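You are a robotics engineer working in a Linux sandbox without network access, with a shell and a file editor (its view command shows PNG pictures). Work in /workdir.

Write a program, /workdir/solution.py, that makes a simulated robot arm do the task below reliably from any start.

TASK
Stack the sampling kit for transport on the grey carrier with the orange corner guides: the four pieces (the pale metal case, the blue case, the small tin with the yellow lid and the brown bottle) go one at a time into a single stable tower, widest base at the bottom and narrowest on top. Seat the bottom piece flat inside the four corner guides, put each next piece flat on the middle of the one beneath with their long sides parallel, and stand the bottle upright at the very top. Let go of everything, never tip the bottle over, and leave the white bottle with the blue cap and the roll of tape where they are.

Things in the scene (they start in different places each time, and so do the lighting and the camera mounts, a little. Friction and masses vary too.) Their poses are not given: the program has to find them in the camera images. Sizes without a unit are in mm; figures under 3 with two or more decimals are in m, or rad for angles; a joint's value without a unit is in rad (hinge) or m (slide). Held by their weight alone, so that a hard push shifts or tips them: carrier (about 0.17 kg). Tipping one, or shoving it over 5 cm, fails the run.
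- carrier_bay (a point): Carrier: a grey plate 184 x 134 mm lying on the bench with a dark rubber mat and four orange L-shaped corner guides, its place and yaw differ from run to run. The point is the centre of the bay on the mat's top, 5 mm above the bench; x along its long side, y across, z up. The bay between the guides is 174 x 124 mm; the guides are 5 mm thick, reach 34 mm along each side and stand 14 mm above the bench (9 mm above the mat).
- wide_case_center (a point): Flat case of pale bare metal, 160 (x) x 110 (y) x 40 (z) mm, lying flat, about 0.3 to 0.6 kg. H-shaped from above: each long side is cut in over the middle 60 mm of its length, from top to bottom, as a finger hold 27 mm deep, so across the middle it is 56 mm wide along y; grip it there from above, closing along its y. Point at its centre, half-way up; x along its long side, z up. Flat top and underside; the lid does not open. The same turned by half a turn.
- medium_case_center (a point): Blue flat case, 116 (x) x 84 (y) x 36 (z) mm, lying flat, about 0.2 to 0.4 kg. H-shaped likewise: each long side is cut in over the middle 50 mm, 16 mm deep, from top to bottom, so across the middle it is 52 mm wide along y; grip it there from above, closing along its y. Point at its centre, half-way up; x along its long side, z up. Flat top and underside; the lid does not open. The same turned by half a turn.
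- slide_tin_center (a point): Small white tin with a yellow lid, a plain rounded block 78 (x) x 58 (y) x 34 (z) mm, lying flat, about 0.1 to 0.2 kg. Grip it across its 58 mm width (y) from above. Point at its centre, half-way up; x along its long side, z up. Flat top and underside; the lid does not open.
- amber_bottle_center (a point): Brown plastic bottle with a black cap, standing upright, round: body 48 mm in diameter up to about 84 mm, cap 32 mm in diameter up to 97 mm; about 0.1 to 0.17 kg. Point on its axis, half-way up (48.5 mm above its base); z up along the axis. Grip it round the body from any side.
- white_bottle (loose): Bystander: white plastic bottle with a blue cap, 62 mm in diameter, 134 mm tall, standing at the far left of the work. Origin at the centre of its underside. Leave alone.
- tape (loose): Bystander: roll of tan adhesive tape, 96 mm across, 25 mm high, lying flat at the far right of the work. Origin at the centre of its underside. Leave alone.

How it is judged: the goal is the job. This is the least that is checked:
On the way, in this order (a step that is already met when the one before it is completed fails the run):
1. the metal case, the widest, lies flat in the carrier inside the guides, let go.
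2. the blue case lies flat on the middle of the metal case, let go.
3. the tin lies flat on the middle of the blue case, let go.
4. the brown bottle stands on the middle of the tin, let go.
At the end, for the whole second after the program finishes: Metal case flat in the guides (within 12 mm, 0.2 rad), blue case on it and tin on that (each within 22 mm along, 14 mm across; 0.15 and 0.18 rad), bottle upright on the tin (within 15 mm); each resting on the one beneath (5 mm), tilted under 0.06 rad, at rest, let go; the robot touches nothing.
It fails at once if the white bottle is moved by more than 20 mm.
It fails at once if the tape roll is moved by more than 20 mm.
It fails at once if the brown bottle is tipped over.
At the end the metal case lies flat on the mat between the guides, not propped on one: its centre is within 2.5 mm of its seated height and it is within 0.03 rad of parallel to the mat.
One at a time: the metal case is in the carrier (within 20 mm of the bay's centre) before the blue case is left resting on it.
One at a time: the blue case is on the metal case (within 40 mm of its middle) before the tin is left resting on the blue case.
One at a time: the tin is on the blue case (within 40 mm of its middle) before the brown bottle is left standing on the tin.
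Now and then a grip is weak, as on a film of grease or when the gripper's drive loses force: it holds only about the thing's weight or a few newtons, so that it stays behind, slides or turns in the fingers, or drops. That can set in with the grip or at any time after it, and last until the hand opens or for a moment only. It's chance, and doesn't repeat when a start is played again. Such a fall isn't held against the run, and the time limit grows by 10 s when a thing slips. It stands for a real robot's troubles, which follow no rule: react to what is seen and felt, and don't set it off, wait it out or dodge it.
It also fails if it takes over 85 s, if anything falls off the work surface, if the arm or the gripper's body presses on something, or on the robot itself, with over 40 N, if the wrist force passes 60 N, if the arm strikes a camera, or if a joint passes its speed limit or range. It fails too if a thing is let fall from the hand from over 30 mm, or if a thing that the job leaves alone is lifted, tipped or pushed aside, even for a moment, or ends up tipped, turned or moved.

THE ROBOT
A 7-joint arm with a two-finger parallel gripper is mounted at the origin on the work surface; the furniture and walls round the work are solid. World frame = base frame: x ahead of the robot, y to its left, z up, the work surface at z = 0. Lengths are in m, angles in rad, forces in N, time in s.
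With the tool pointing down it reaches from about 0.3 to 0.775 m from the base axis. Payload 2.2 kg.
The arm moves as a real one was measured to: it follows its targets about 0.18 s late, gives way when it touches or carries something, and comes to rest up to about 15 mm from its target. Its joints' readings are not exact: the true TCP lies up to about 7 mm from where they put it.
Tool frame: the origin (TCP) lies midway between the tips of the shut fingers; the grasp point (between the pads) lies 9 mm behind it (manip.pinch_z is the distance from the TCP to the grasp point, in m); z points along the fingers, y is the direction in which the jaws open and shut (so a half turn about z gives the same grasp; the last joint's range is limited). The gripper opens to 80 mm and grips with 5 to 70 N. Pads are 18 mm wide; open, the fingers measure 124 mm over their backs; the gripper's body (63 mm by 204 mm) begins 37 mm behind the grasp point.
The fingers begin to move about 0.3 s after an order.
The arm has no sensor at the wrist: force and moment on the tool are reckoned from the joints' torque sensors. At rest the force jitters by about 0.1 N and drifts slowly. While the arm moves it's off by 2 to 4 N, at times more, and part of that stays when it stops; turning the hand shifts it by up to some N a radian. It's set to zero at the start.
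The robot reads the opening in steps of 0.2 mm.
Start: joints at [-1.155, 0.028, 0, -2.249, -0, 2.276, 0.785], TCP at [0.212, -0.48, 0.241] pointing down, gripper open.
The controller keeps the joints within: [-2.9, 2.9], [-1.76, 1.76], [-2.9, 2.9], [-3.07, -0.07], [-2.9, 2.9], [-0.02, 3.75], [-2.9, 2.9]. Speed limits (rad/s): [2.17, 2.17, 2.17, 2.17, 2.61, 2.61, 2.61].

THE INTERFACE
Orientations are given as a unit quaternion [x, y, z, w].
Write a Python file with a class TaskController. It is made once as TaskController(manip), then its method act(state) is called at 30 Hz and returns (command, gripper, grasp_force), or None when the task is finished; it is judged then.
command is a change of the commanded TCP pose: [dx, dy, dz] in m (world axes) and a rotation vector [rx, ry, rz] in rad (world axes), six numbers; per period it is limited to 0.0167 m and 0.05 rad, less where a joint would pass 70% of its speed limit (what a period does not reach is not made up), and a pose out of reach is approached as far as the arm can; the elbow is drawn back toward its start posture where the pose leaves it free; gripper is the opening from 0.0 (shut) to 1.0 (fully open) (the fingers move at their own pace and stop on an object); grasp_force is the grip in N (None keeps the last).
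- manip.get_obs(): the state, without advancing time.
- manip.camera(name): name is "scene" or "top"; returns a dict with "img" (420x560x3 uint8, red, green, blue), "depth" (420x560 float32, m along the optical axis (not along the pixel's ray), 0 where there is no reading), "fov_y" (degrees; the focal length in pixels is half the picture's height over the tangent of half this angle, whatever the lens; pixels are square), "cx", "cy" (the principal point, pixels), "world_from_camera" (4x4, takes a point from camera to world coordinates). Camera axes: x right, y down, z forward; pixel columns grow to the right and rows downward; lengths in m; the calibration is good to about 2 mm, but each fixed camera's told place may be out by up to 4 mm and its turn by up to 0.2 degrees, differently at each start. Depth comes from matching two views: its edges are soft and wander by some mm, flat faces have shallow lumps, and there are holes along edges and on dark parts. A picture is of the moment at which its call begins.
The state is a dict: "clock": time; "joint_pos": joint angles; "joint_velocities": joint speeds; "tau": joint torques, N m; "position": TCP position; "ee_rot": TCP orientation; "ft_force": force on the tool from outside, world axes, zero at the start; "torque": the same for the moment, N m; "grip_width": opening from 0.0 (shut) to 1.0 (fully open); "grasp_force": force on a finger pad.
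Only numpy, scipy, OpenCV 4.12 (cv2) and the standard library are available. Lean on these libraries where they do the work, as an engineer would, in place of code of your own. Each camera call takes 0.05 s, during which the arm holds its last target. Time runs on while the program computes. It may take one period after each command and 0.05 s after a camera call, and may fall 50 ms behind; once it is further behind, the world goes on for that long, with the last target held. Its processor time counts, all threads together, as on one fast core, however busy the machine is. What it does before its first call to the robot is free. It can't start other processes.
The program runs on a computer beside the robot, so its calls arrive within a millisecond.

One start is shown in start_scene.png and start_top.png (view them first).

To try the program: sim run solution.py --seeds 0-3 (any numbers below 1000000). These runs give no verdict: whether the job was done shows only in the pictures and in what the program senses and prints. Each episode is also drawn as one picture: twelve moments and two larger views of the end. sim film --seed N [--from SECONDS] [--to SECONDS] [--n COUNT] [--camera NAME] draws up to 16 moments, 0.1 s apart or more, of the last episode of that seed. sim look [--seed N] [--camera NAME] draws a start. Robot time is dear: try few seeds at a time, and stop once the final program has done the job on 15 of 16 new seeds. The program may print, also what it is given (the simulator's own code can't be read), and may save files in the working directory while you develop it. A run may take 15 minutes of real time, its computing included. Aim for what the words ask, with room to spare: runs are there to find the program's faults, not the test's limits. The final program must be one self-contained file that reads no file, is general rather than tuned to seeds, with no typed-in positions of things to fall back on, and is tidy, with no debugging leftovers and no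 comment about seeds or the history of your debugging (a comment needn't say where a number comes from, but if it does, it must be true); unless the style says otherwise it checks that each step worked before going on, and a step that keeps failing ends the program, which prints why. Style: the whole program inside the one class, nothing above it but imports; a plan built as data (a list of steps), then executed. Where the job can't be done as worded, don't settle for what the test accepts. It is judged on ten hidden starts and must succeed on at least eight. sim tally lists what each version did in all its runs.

View /workdir/start_scene.png

View /workdir/start_top.png

```bash
cd /workdir; ls -la; sim --help; python3 -V; nproc
```

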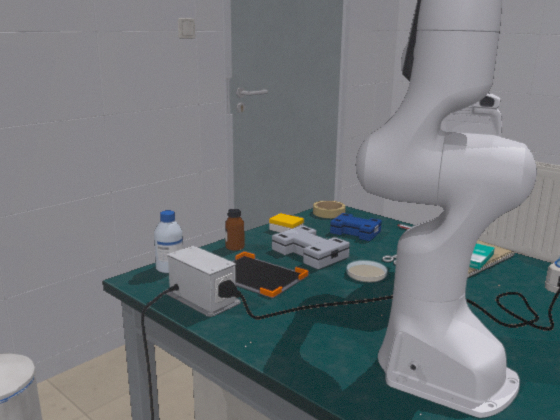

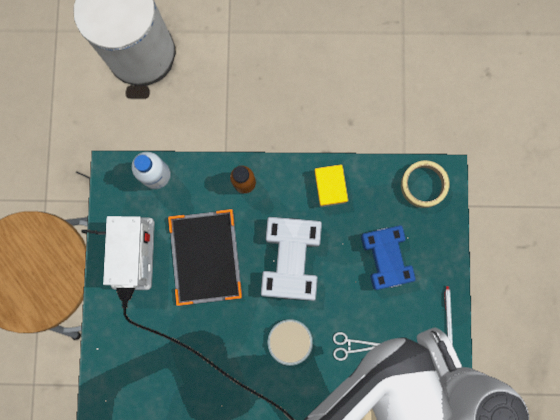

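```text
total 672
drwxr-xr-x  3 agent agent   4096 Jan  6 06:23 .
drwxr-xr-x 23 root  root    4096 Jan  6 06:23 ..
drwxr-xr-x  2 agent agent   4096 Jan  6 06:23 pics
-rw-r--r--  1 agent agent 340016 Jan  1  1970 start_scene.png
-rw-r--r--  1 agent agent 328029 Jan  1  1970 start_top.png
usage: sim [-h] {run,look,film,tally} ...

positional arguments:
  {run,look,film,tally}

options:
  -h, --help            show this help message and exit
Python 3.13.15
4
```

```bash
cd /workdir; sim run --help; sim look --help; sim film --help; mkdir -p data; cat > cap.py <<'E'
import numpy as np, pickle, time, os
class TaskController:
    def __init__(s, m):
        s.m=m
        d={'obs':m.get_obs(),'pz':m.pinch_z}
        d['top']=[m.camera('top') for _ in range(4)]
        d['scene']=[m.camera('scene') for _ in range(4)]
        n=len(os.listdir('/workdir/data'))
        pickle.dump(d,open('/workdir/data/c%d_%d.pkl'%(n,os.getpid()),'wb'))
        print(d['obs'],d['pz'],dir(m))
        for k in('top','scene'): print({a:b for a,b in d[k][0].items() if a not in('img','depth')})
    def act(s,st): return None
E
sim run cap.py --seeds 0-7; ls data pics
```

```text
usage: sim run [-h] [--seeds SEEDS] [--film] program

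positional arguments:
  program

options:
  -h, --help     show this help message and exit
  --seeds SEEDS
  --film
usage: sim look [-h] [--seed SEED] [--camera CAMERA]

options:
  -h, --help       show this help message and exit
  --seed SEED
  --camera CAMERA
usage: sim film [-h] [--seed SEED] [--from START] [--to STOP] [--n N]
                [--camera CAMERA]

options:
  -h, --help       show this help message and exit
  --seed SEED
  --from START
  --to STOP
  --n N
  --camera CAMERA
seed 0: ran (1.7 s)
  peaks (forces smoothed over 0.04 s; joint_speed as a share of its limit): {'wrist_N': 0.12, 'joint_speed': 0.0}
  printed:
    {'clock': 0.0, 'joint_pos': array([-1.15510474e+00,  2.64727553e-02,  1.19550216e-04, -2.24801921e+00,
           -9.58874870e-08,  2.27614775e+00,  7.85409295e-01]), 'joint_velocities': array([-0.00188512, -0.00156623, -0.0017187 , -0.00050352,  0.0009158 ,
            0.00359918,  0.00034783]), 'tau': array([-2.26202484e-02, -2.88814342e+01,  3.37122120e-02,  2.06875366e+01,
            4.75190081e-01,  2.21095860e+00,  2.20675668e-01]), 'position': array([ 0.21221092, -0.48059553,  0.24209087]), 'ee_rot': array([ 8.37830499e-01, -5.45929821e-01,  6.94479193e-04,  4.50665208e-04]), 'ft_force': array([0., 0., 0.]), 'torque': array([-0.00156379, -0.00101152, -0.00235219]), 'grasp_force': 0.0, 'grip_width': 1.0002484472049689} 0.0088 ['MotionError', '__class__', '__delattr__', '__dict__', '__dir__', '__doc__', '__eq__', '__format__', '__ge__', '__getattribute__', '__getstate__', '__gt__', '__hash__', '__init__', '__init_subclass__', '__le__', '__lt__', '__module__', '__ne__', '__new__', '__reduce__', '__reduce_ex__', '__repr__', '__setattr__', '__sizeof__', '__str__', '__subclasshook__', '__weakref__', 'camera', 'get_obs', 'pinch_z']
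    {'fov_y': 35.51662729676699, 'cx': 278.82457549110626, 'cy': 206.96608697609284, 'world_from_camera': array([[ 0.00407974, -0.99366345,  0.11232228,  0.37832752],
           [-0.99998965, -0.00428022, -0.00154375, -0.19580218],
           [ 0.00201473, -0.11231482, -0.99367063,  1.3665072 ],
           [ 0.        ,  0.        ,  0.        ,  1.        ]])}
    {'fov_y': 41.052754440934024, 'cx': 285.6754492787304, 'cy': 216.35955402067125, 'world_from_camera': array([[-0.74304377, -0.2147317 ,  0.63385823, -0.38909677],
           [-0.66876671,  0.27396131, -0.69115576,  0.73332832],
           [-0.02523958, -0.93746227, -0.34717066,  0.53827645],
           [ 0.        ,  0.        ,  0.        ,  1.        ]])}
seed 1: ran (1.7 s)
  peaks (forces smoothed over 0.04 s; joint_speed as a share of its limit): {'wrist_N': 0.12, 'joint_speed': 0.0}
  printed:
    {'clock': 0.0, 'joint_pos': array([-1.15509881e+00,  2.64781931e-02,  1.11275406e-04, -2.24802512e+00,
            1.58025683e-06,  2.27616344e+00,  7.85397567e-01]), 'joint_velocities': array([-0.00161257, -0.00087407,  0.00183717,  0.00110884,  0.00114976,
            0.00218447,  0.00088179]), 'tau': array([-1.96394399e-02, -2.88592542e+01,  4.43749690e-02,  2.07139395e+01,
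            4.94947785e-01,  2.21947729e+00,  2.20328388e-01]), 'position': array([ 0.21221017, -0.48059647,  0.24208683]), 'ee_rot': array([ 8.37832765e-01, -5.45926341e-01,  6.96587490e-04,  4.51414130e-04]), 'ft_force': array([0., 0., 0.]), 'torque': array([ 0.00232116, -0.00531071,  0.00157123]), 'grasp_force': 0.0, 'grip_width': 1.0002484472049689} 0.0088 ['MotionError', '__class__', '__delattr__', '__dict__', '__dir__', '__doc__', '__eq__', '__format__', '__ge__', '__getattribute__', '__getstate__', '__gt__', '__hash__', '__init__', '__init_subclass__', '__le__', '__lt__', '__module__', '__ne__', '__new__', '__reduce__', '__reduce_ex__', '__repr__', '__setattr__', '__sizeof__', '__str__', '__subclasshook__', '__weakref__', 'camera', 'get_obs', 'pinch_z']
    {'fov_y': 35.51662729676699, 'cx': 278.82457549110626, 'cy': 206.96608697609284, 'world_from_camera': array([[-0.0193225 , -0.99596446,  0.08764374,  0.38057731],
           [-0.99979399,  0.01870286, -0.00788578, -0.20724775],
           [ 0.00621477, -0.08777806, -0.99612067,  1.36361143],
           [ 0.        ,  0.        ,  0.        ,  1.        ]])}
    {'fov_y': 41.052754440934024, 'cx': 285.6754492787304, 'cy': 216.35955402067125, 'world_from_camera': array([[-0.72277843, -0.23909008,  0.64840364, -0.3737909 ],
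           [-0.69106618,  0.25595077, -0.67595617,  0.75112896],
           [-0.00434499, -0.93665636, -0.35022276,  0.54286101],
           [ 0.        ,  0.        ,  0.        ,  1.        ]])}
seed 2: ran (1.7 s)
  peaks (forces smoothed over 0.04 s; joint_speed as a share of its limit): {'wrist_N': 0.12, 'joint_speed': 0.0}
  printed:
    {'clock': 0.0, 'joint_pos': array([-1.15509082e+00,  2.64783962e-02,  1.15091601e-04, -2.24801977e+00,
           -4.87526222e-06,  2.27616820e+00,  7.85401521e-01]), 'joint_velocities': array([ 0.0011405 , -0.00013044,  0.00094179, -0.00186227,  0.00091968,
            0.00123348,  0.00030566]), 'tau': array([-2.30203850e-02, -2.88796129e+01,  1.12251356e-02,  2.06872947e+01,
            4.81266542e-01,  2.21246393e+00,  1.96684441e-01]), 'position': array([ 0.21221649, -0.48059716,  0.24208947]), 'ee_rot': array([ 8.37836044e-01, -5.45921300e-01,  6.99427573e-04,  4.56131815e-04]), 'ft_force': array([0., 0., 0.]), 'torque': array([ 0.00058458,  0.00304978, -0.00166102]), 'grasp_force': 0.0, 'grip_width': 1.0002484472049689} 0.0088 ['MotionError', '__class__', '__delattr__', '__dict__', '__dir__', '__doc__', '__eq__', '__format__', '__ge__', '__getattribute__', '__getstate__', '__gt__', '__hash__', '__init__', '__init_subclass__', '__le__', '__lt__', '__module__', '__ne__', '__new__', '__reduce__', '__reduce_ex__', '__repr__', '__setattr__', '__sizeof__', '__str__', '__subclasshook__', '__weakref__', 'camera', 'get_obs', 'pinch_z']
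    {'fov_y': 35.51662729676699, 'cx': 278.82457549110626, 'cy': 206.96608697609284, 'world_from_camera': array([[-0.02898929, -0.99373105,  0.10797321,  0.36509594],
           [-0.99956455,  0.02941442,  0.00234644, -0.21381585],
           [-0.0055077 , -0.10785817, -0.99415103,  1.39024591],
           [ 0.        ,  0.        ,  0.        ,  1.        ]])}
    {'fov_y': 41.052754440934024, 'cx': 285.6754492787304, 'cy': 216.35955402067125, 'world_from_camera': array([[-0.72812315, -0.24413053,  0.64049743, -0.39312084],
           [-0.68544081,  0.25557698, -0.68180005,  0.73141689],
           [ 0.00275181, -0.93545748, -0.35342854,  0.54885155],
           [ 0.        ,  0.        ,  0.        ,  1.        ]])}
seed 3: ran (1.7 s)
  peaks (forces smoothed over 0.04 s; joint_speed as a share of its limit): {'wrist_N': 0.12, 'joint_speed': 0.0}
  printed:
    {'clock': 0.0, 'joint_pos': array([-1.15509658e+00,  2.64773286e-02,  1.09165244e-04, -2.24802044e+00,
            9.56613489e-06,  2.27616031e+00,  7.85403392e-01]), 'joint_velocities': array([ 1.67627654e-04,  2.37399606e-04, -5.42951818e-04, -1.42832532e-03,
            1.67114588e-05, -3.64279533e-04,  6.26120589e-05]), 'tau': array([-5.01856256e-04, -2.88701413e+01,  2.28050935e-02,  2.06670387e+01,
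            4.80689901e-01,  2.22533778e+00,  2.24957459e-01]), 'position': array([ 0.21221154, -0.48059727,  0.24208904]), 'ee_rot': array([ 8.37829795e-01, -5.45930896e-01,  6.99246778e-04,  4.49546220e-04]), 'ft_force': array([0., 0., 0.]), 'torque': array([-0.00154483, -0.0021476 , -0.00328405]), 'grasp_force': 0.0, 'grip_width': 1.0002484472049689} 0.0088 ['MotionError', '__class__', '__delattr__', '__dict__', '__dir__', '__doc__', '__eq__', '__format__', '__ge__', '__getattribute__', '__getstate__', '__gt__', '__hash__', '__init__', '__init_subclass__', '__le__', '__lt__', '__module__', '__ne__', '__new__', '__reduce__', '__reduce_ex__', '__repr__', '__setattr__', '__sizeof__', '__str__', '__subclasshook__', '__weakref__', 'camera', 'get_obs', 'pinch_z']
    {'fov_y': 35.51662729676699, 'cx': 278.82457549110626, 'cy': 206.96608697609284, 'world_from_camera': array([[-0.01254581, -0.99537423,  0.09525099,  0.38057897],
           [-0.99990919,  0.01295749,  0.00370469, -0.21436648],
           [-0.00492177, -0.09519586, -0.99544639,  1.38558473],
           [ 0.        ,  0.        ,  0.        ,  1.        ]])}
    {'fov_y': 41.052754440934024, 'cx': 285.6754492787304, 'cy': 216.35955402067125, 'world_from_camera': array([[-0.71946019, -0.25562205,  0.64578201, -0.38421862],
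           [-0.69418465,  0.23518894, -0.68028952,  0.74264133],
           [ 0.02201622, -0.93773319, -0.34665799,  0.55297077],
           [ 0.        ,  0.        ,  0.        ,  1.        ]])}
seed 4: ran (1.7 s)
  peaks (forces smoothed over 0.04 s; joint_speed as a share of its limit): {'wrist_N': 0.12, 'joint_speed': 0.0}
  printed:
    {'clock': 0.0, 'joint_pos': array([-1.15509741e+00,  2.64784429e-02,  1.13416078e-04, -2.24801568e+00,
            2.81798489e-06,  2.27615991e+00,  7.85390516e-01]), 'joint_velocities': array([-5.60204992e-04, -1.62199742e-03, -1.03079160e-03, -6.39545966e-05,
            7.31529843e-04,  3.96400625e-04,  5.77796641e-05]), 'tau': array([-1.50606901e-02, -2.88975634e+01,  1.46997847e-02,  2.06913622e+01,
            4.70599923e-01,  2.24166351e+00,  1.91311328e-01]), 'position': array([ 0.21221322, -0.48059842,  0.24209049]), 'ee_rot': array([ 8.37835434e-01, -5.45922240e-01,  6.99228797e-04,  4.52540300e-04]), 'ft_force': array([0., 0., 0.]), 'torque': array([ 0.00609986, -0.00438117,  0.00655055]), 'grasp_force': 0.0, 'grip_width': 1.0002484472049689} 0.0088 ['MotionError', '__class__', '__delattr__', '__dict__', '__dir__', '__doc__', '__eq__', '__format__', '__ge__', '__getattribute__', '__getstate__', '__gt__', '__hash__', '__init__', '__init_subclass__', '__le__', '__lt__', '__module__', '__ne__', '__new__', '__reduce__', '__reduce_ex__', '__repr__', '__setattr__', '__sizeof__', '__str__', '__subclasshook__', '__weakref__', 'camera', 'get_obs', 'pinch_z']
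    {'fov_y': 35.51662729676699, 'cx': 278.82457549110626, 'cy': 206.96608697609284, 'world_from_camera': array([[-0.0314952 , -0.99295391,  0.11423918,  0.38235724],
           [-0.99948954,  0.03067571, -0.00892477, -0.20875065],
           [ 0.00535751, -0.11446195, -0.99341319,  1.3610833 ],
           [ 0.        ,  0.        ,  0.        ,  1.        ]])}
    {'fov_y': 41.052754440934024, 'cx': 285.6754492787304, 'cy': 216.35955402067125, 'world_from_camera': array([[-0.72958069, -0.25124333,  0.63607296, -0.37751676],
           [-0.68386287,  0.25903614, -0.68207906,  0.75405719],
           [ 0.00660193, -0.93261839, -0.36080375,  0.56272648],
           [ 0.        ,  0.        ,  0.        ,  1.        ]])}
seed 5: ran (1.7 s)
  peaks (forces smoothed over 0.04 s; joint_speed as a share of its limit): {'wrist_N': 0.12, 'joint_speed': 0.0}
  printed:
    {'clock': 0.0, 'joint_pos': array([-1.15509613e+00,  2.64721514e-02,  1.11873237e-04, -2.24802949e+00,
            3.94514999e-06,  2.27615245e+00,  7.85388719e-01]), 'joint_velocities': array([-0.00093549, -0.00244646,  0.00039162, -0.00053257,  0.00083824,
           -0.00158092, -0.00102282]), 'tau': array([-5.80944818e-03, -2.89029505e+01,  3.50281487e-02,  2.06568294e+01,
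            4.66597481e-01,  2.20695555e+00,  2.29727010e-01]), 'position': array([ 0.21221051, -0.48059235,  0.24208713]), 'ee_rot': array([ 8.37835659e-01, -5.45921906e-01,  6.93180147e-04,  4.48112329e-04]), 'ft_force': array([0., 0., 0.]), 'torque': array([-0.00051551,  0.00137985,  0.00221192]), 'grasp_force': 0.0, 'grip_width': 1.0002484472049689} 0.0088 ['MotionError', '__class__', '__delattr__', '__dict__', '__dir__', '__doc__', '__eq__', '__format__', '__ge__', '__getattribute__', '__getstate__', '__gt__', '__hash__', '__init__', '__init_subclass__', '__le__', '__lt__', '__module__', '__ne__', '__new__', '__reduce__', '__reduce_ex__', '__repr__', '__setattr__', '__sizeof__', '__str__', '__subclasshook__', '__weakref__', 'camera', 'get_obs', 'pinch_z']
    {'fov_y': 35.51662729676699, 'cx': 278.82457549110626, 'cy': 206.96608697609284, 'world_from_camera': array([[-0.01844831, -0.99264611,  0.11963842,  0.35614803],
           [-0.99982842,  0.01811597, -0.00386498, -0.20820375],
           [ 0.00166919, -0.11968919, -0.99281001,  1.39050387],
           [ 0.        ,  0.        ,  0.        ,  1.        ]])}
    {'fov_y': 41.052754440934024, 'cx': 285.6754492787304, 'cy': 216.35955402067125, 'world_from_camera': array([[-0.72377957, -0.21714673,  0.65497361, -0.38314842],
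           [-0.68991751,  0.24496388, -0.68118025,  0.75972383],
           [-0.01252881, -0.94490211, -0.32711318,  0.5403755 ],
           [ 0.        ,  0.        ,  0.        ,  1.        ]])}
seed 6: ran (1.7 s)
  peaks (forces smoothed over 0.04 s; joint_speed as a share of its limit): {'wrist_N': 0.12, 'joint_speed': 0.0}
  printed:
    {'clock': 0.0, 'joint_pos': array([-1.15510528e+00,  2.64711768e-02,  1.11658922e-04, -2.24802299e+00,
           -6.84715140e-06,  2.27616718e+00,  7.85398985e-01]), 'joint_velocities': array([ 1.01534614e-04, -1.76790249e-03, -7.69902869e-04,  7.39049060e-05,
            3.96052364e-04,  2.82531554e-04,  2.34282904e-04]), 'tau': array([ 3.74906612e-03, -2.88604035e+01,  3.46587820e-02,  2.06915155e+01,
            4.56796683e-01,  2.22383312e+00,  2.04842712e-01]), 'position': array([ 0.21220733, -0.48060025,  0.24209177]), 'ee_rot': array([ 8.37832202e-01, -5.45927194e-01,  7.00234240e-04,  4.57618937e-04]), 'ft_force': array([0., 0., 0.]), 'torque': array([0.00268359, 0.00097659, 0.00124467]), 'grasp_force': 0.0, 'grip_width': 1.0002484472049689} 0.0088 ['MotionError', '__class__', '__delattr__', '__dict__', '__dir__', '__doc__', '__eq__', '__format__', '__ge__', '__getattribute__', '__getstate__', '__gt__', '__hash__', '__init__', '__init_subclass__', '__le__', '__lt__', '__module__', '__ne__', '__new__', '__reduce__', '__reduce_ex__', '__repr__', '__setattr__', '__sizeof__', '__str__', '__subclasshook__', '__weakref__', 'camera', 'get_obs', 'pinch_z']
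    {'fov_y': 35.51662729676699, 'cx': 278.82457549110626, 'cy': 206.96608697609284, 'world_from_camera': array([[ 0.02302259, -0.9941951 ,  0.10510025,  0.36481246],
           [-0.99972966, -0.02255319,  0.00565263, -0.22742665],
           [-0.00324947, -0.10520197, -0.99444557,  1.38997138],
           [ 0.        ,  0.        ,  0.        ,  1.        ]])}
    {'fov_y': 41.052754440934024, 'cx': 285.6754492787304, 'cy': 216.35955402067125, 'world_from_camera': array([[-0.73684244, -0.22033692,  0.63915167, -0.37184124],
           [-0.67574273,  0.26919588, -0.68622543,  0.75951663],
           [-0.0208562 , -0.93754211, -0.34724603,  0.56390995],
           [ 0.        ,  0.        ,  0.        ,  1.        ]])}
seed 7: ran (1.7 s)
  peaks (forces smoothed over 0.04 s; joint_speed as a share of its limit): {'wrist_N': 0.12, 'joint_speed': 0.0}
  printed:
    {'clock': 0.0, 'joint_pos': array([-1.15510310e+00,  2.64786453e-02,  1.10394670e-04, -2.24803177e+00,
            2.86581691e-06,  2.27615437e+00,  7.85398673e-01]), 'joint_velocities': array([ 6.30367632e-05, -6.30744087e-04,  1.35434476e-03, -1.57166312e-03,
            7.03516146e-04,  1.49889842e-03, -6.40164606e-04]), 'tau': array([ 2.28910068e-02, -2.88949927e+01, -2.23005853e-03,  2.07120408e+01,
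            4.68969121e-01,  2.18711279e+00,  2.22305855e-01]), 'position': array([ 0.2122059 , -0.48059319,  0.2420829 ]), 'ee_rot': array([ 8.37830829e-01, -5.45929324e-01,  6.90075496e-04,  4.46602314e-04]), 'ft_force': array([0., 0., 0.]), 'torque': array([-0.00327579,  0.00219375,  0.005943  ]), 'grasp_force': 0.0, 'grip_width': 1.0002484472049689} 0.0088 ['MotionError', '__class__', '__delattr__', '__dict__', '__dir__', '__doc__', '__eq__', '__format__', '__ge__', '__getattribute__', '__getstate__', '__gt__', '__hash__', '__init__', '__init_subclass__', '__le__', '__lt__', '__module__', '__ne__', '__new__', '__reduce__', '__reduce_ex__', '__repr__', '__setattr__', '__sizeof__', '__str__', '__subclasshook__', '__weakref__', 'camera', 'get_obs', 'pinch_z']
    {'fov_y': 35.51662729676699, 'cx': 278.82457549110626, 'cy': 206.96608697609284, 'world_from_camera': array([[-0.01661581, -0.99554813,  0.09277839,  0.38240009],
           [-0.99952754,  0.01413889, -0.02729095, -0.19726513],
           [ 0.02585767, -0.09318802, -0.9953127 ,  1.35981478],
           [ 0.        ,  0.        ,  0.        ,  1.        ]])}
    {'fov_y': 41.052754440934024, 'cx': 285.6754492787304, 'cy': 216.35955402067125, 'world_from_camera': array([[-0.72512938, -0.21449855,  0.65435292, -0.40249195],
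           [-0.68849674,  0.24326947, -0.68322193,  0.73834543],
           [-0.01263397, -0.94594415, -0.3240834 ,  0.53648824],
           [ 0.        ,  0.        ,  0.        ,  1.        ]])}
8 run
data:
c0_873.pkl
c1_874.pkl
c2_872.pkl
c3_877.pkl
c4_907.pkl
c5_910.pkl
c6_913.pkl
c7_916.pkl

pics:
```

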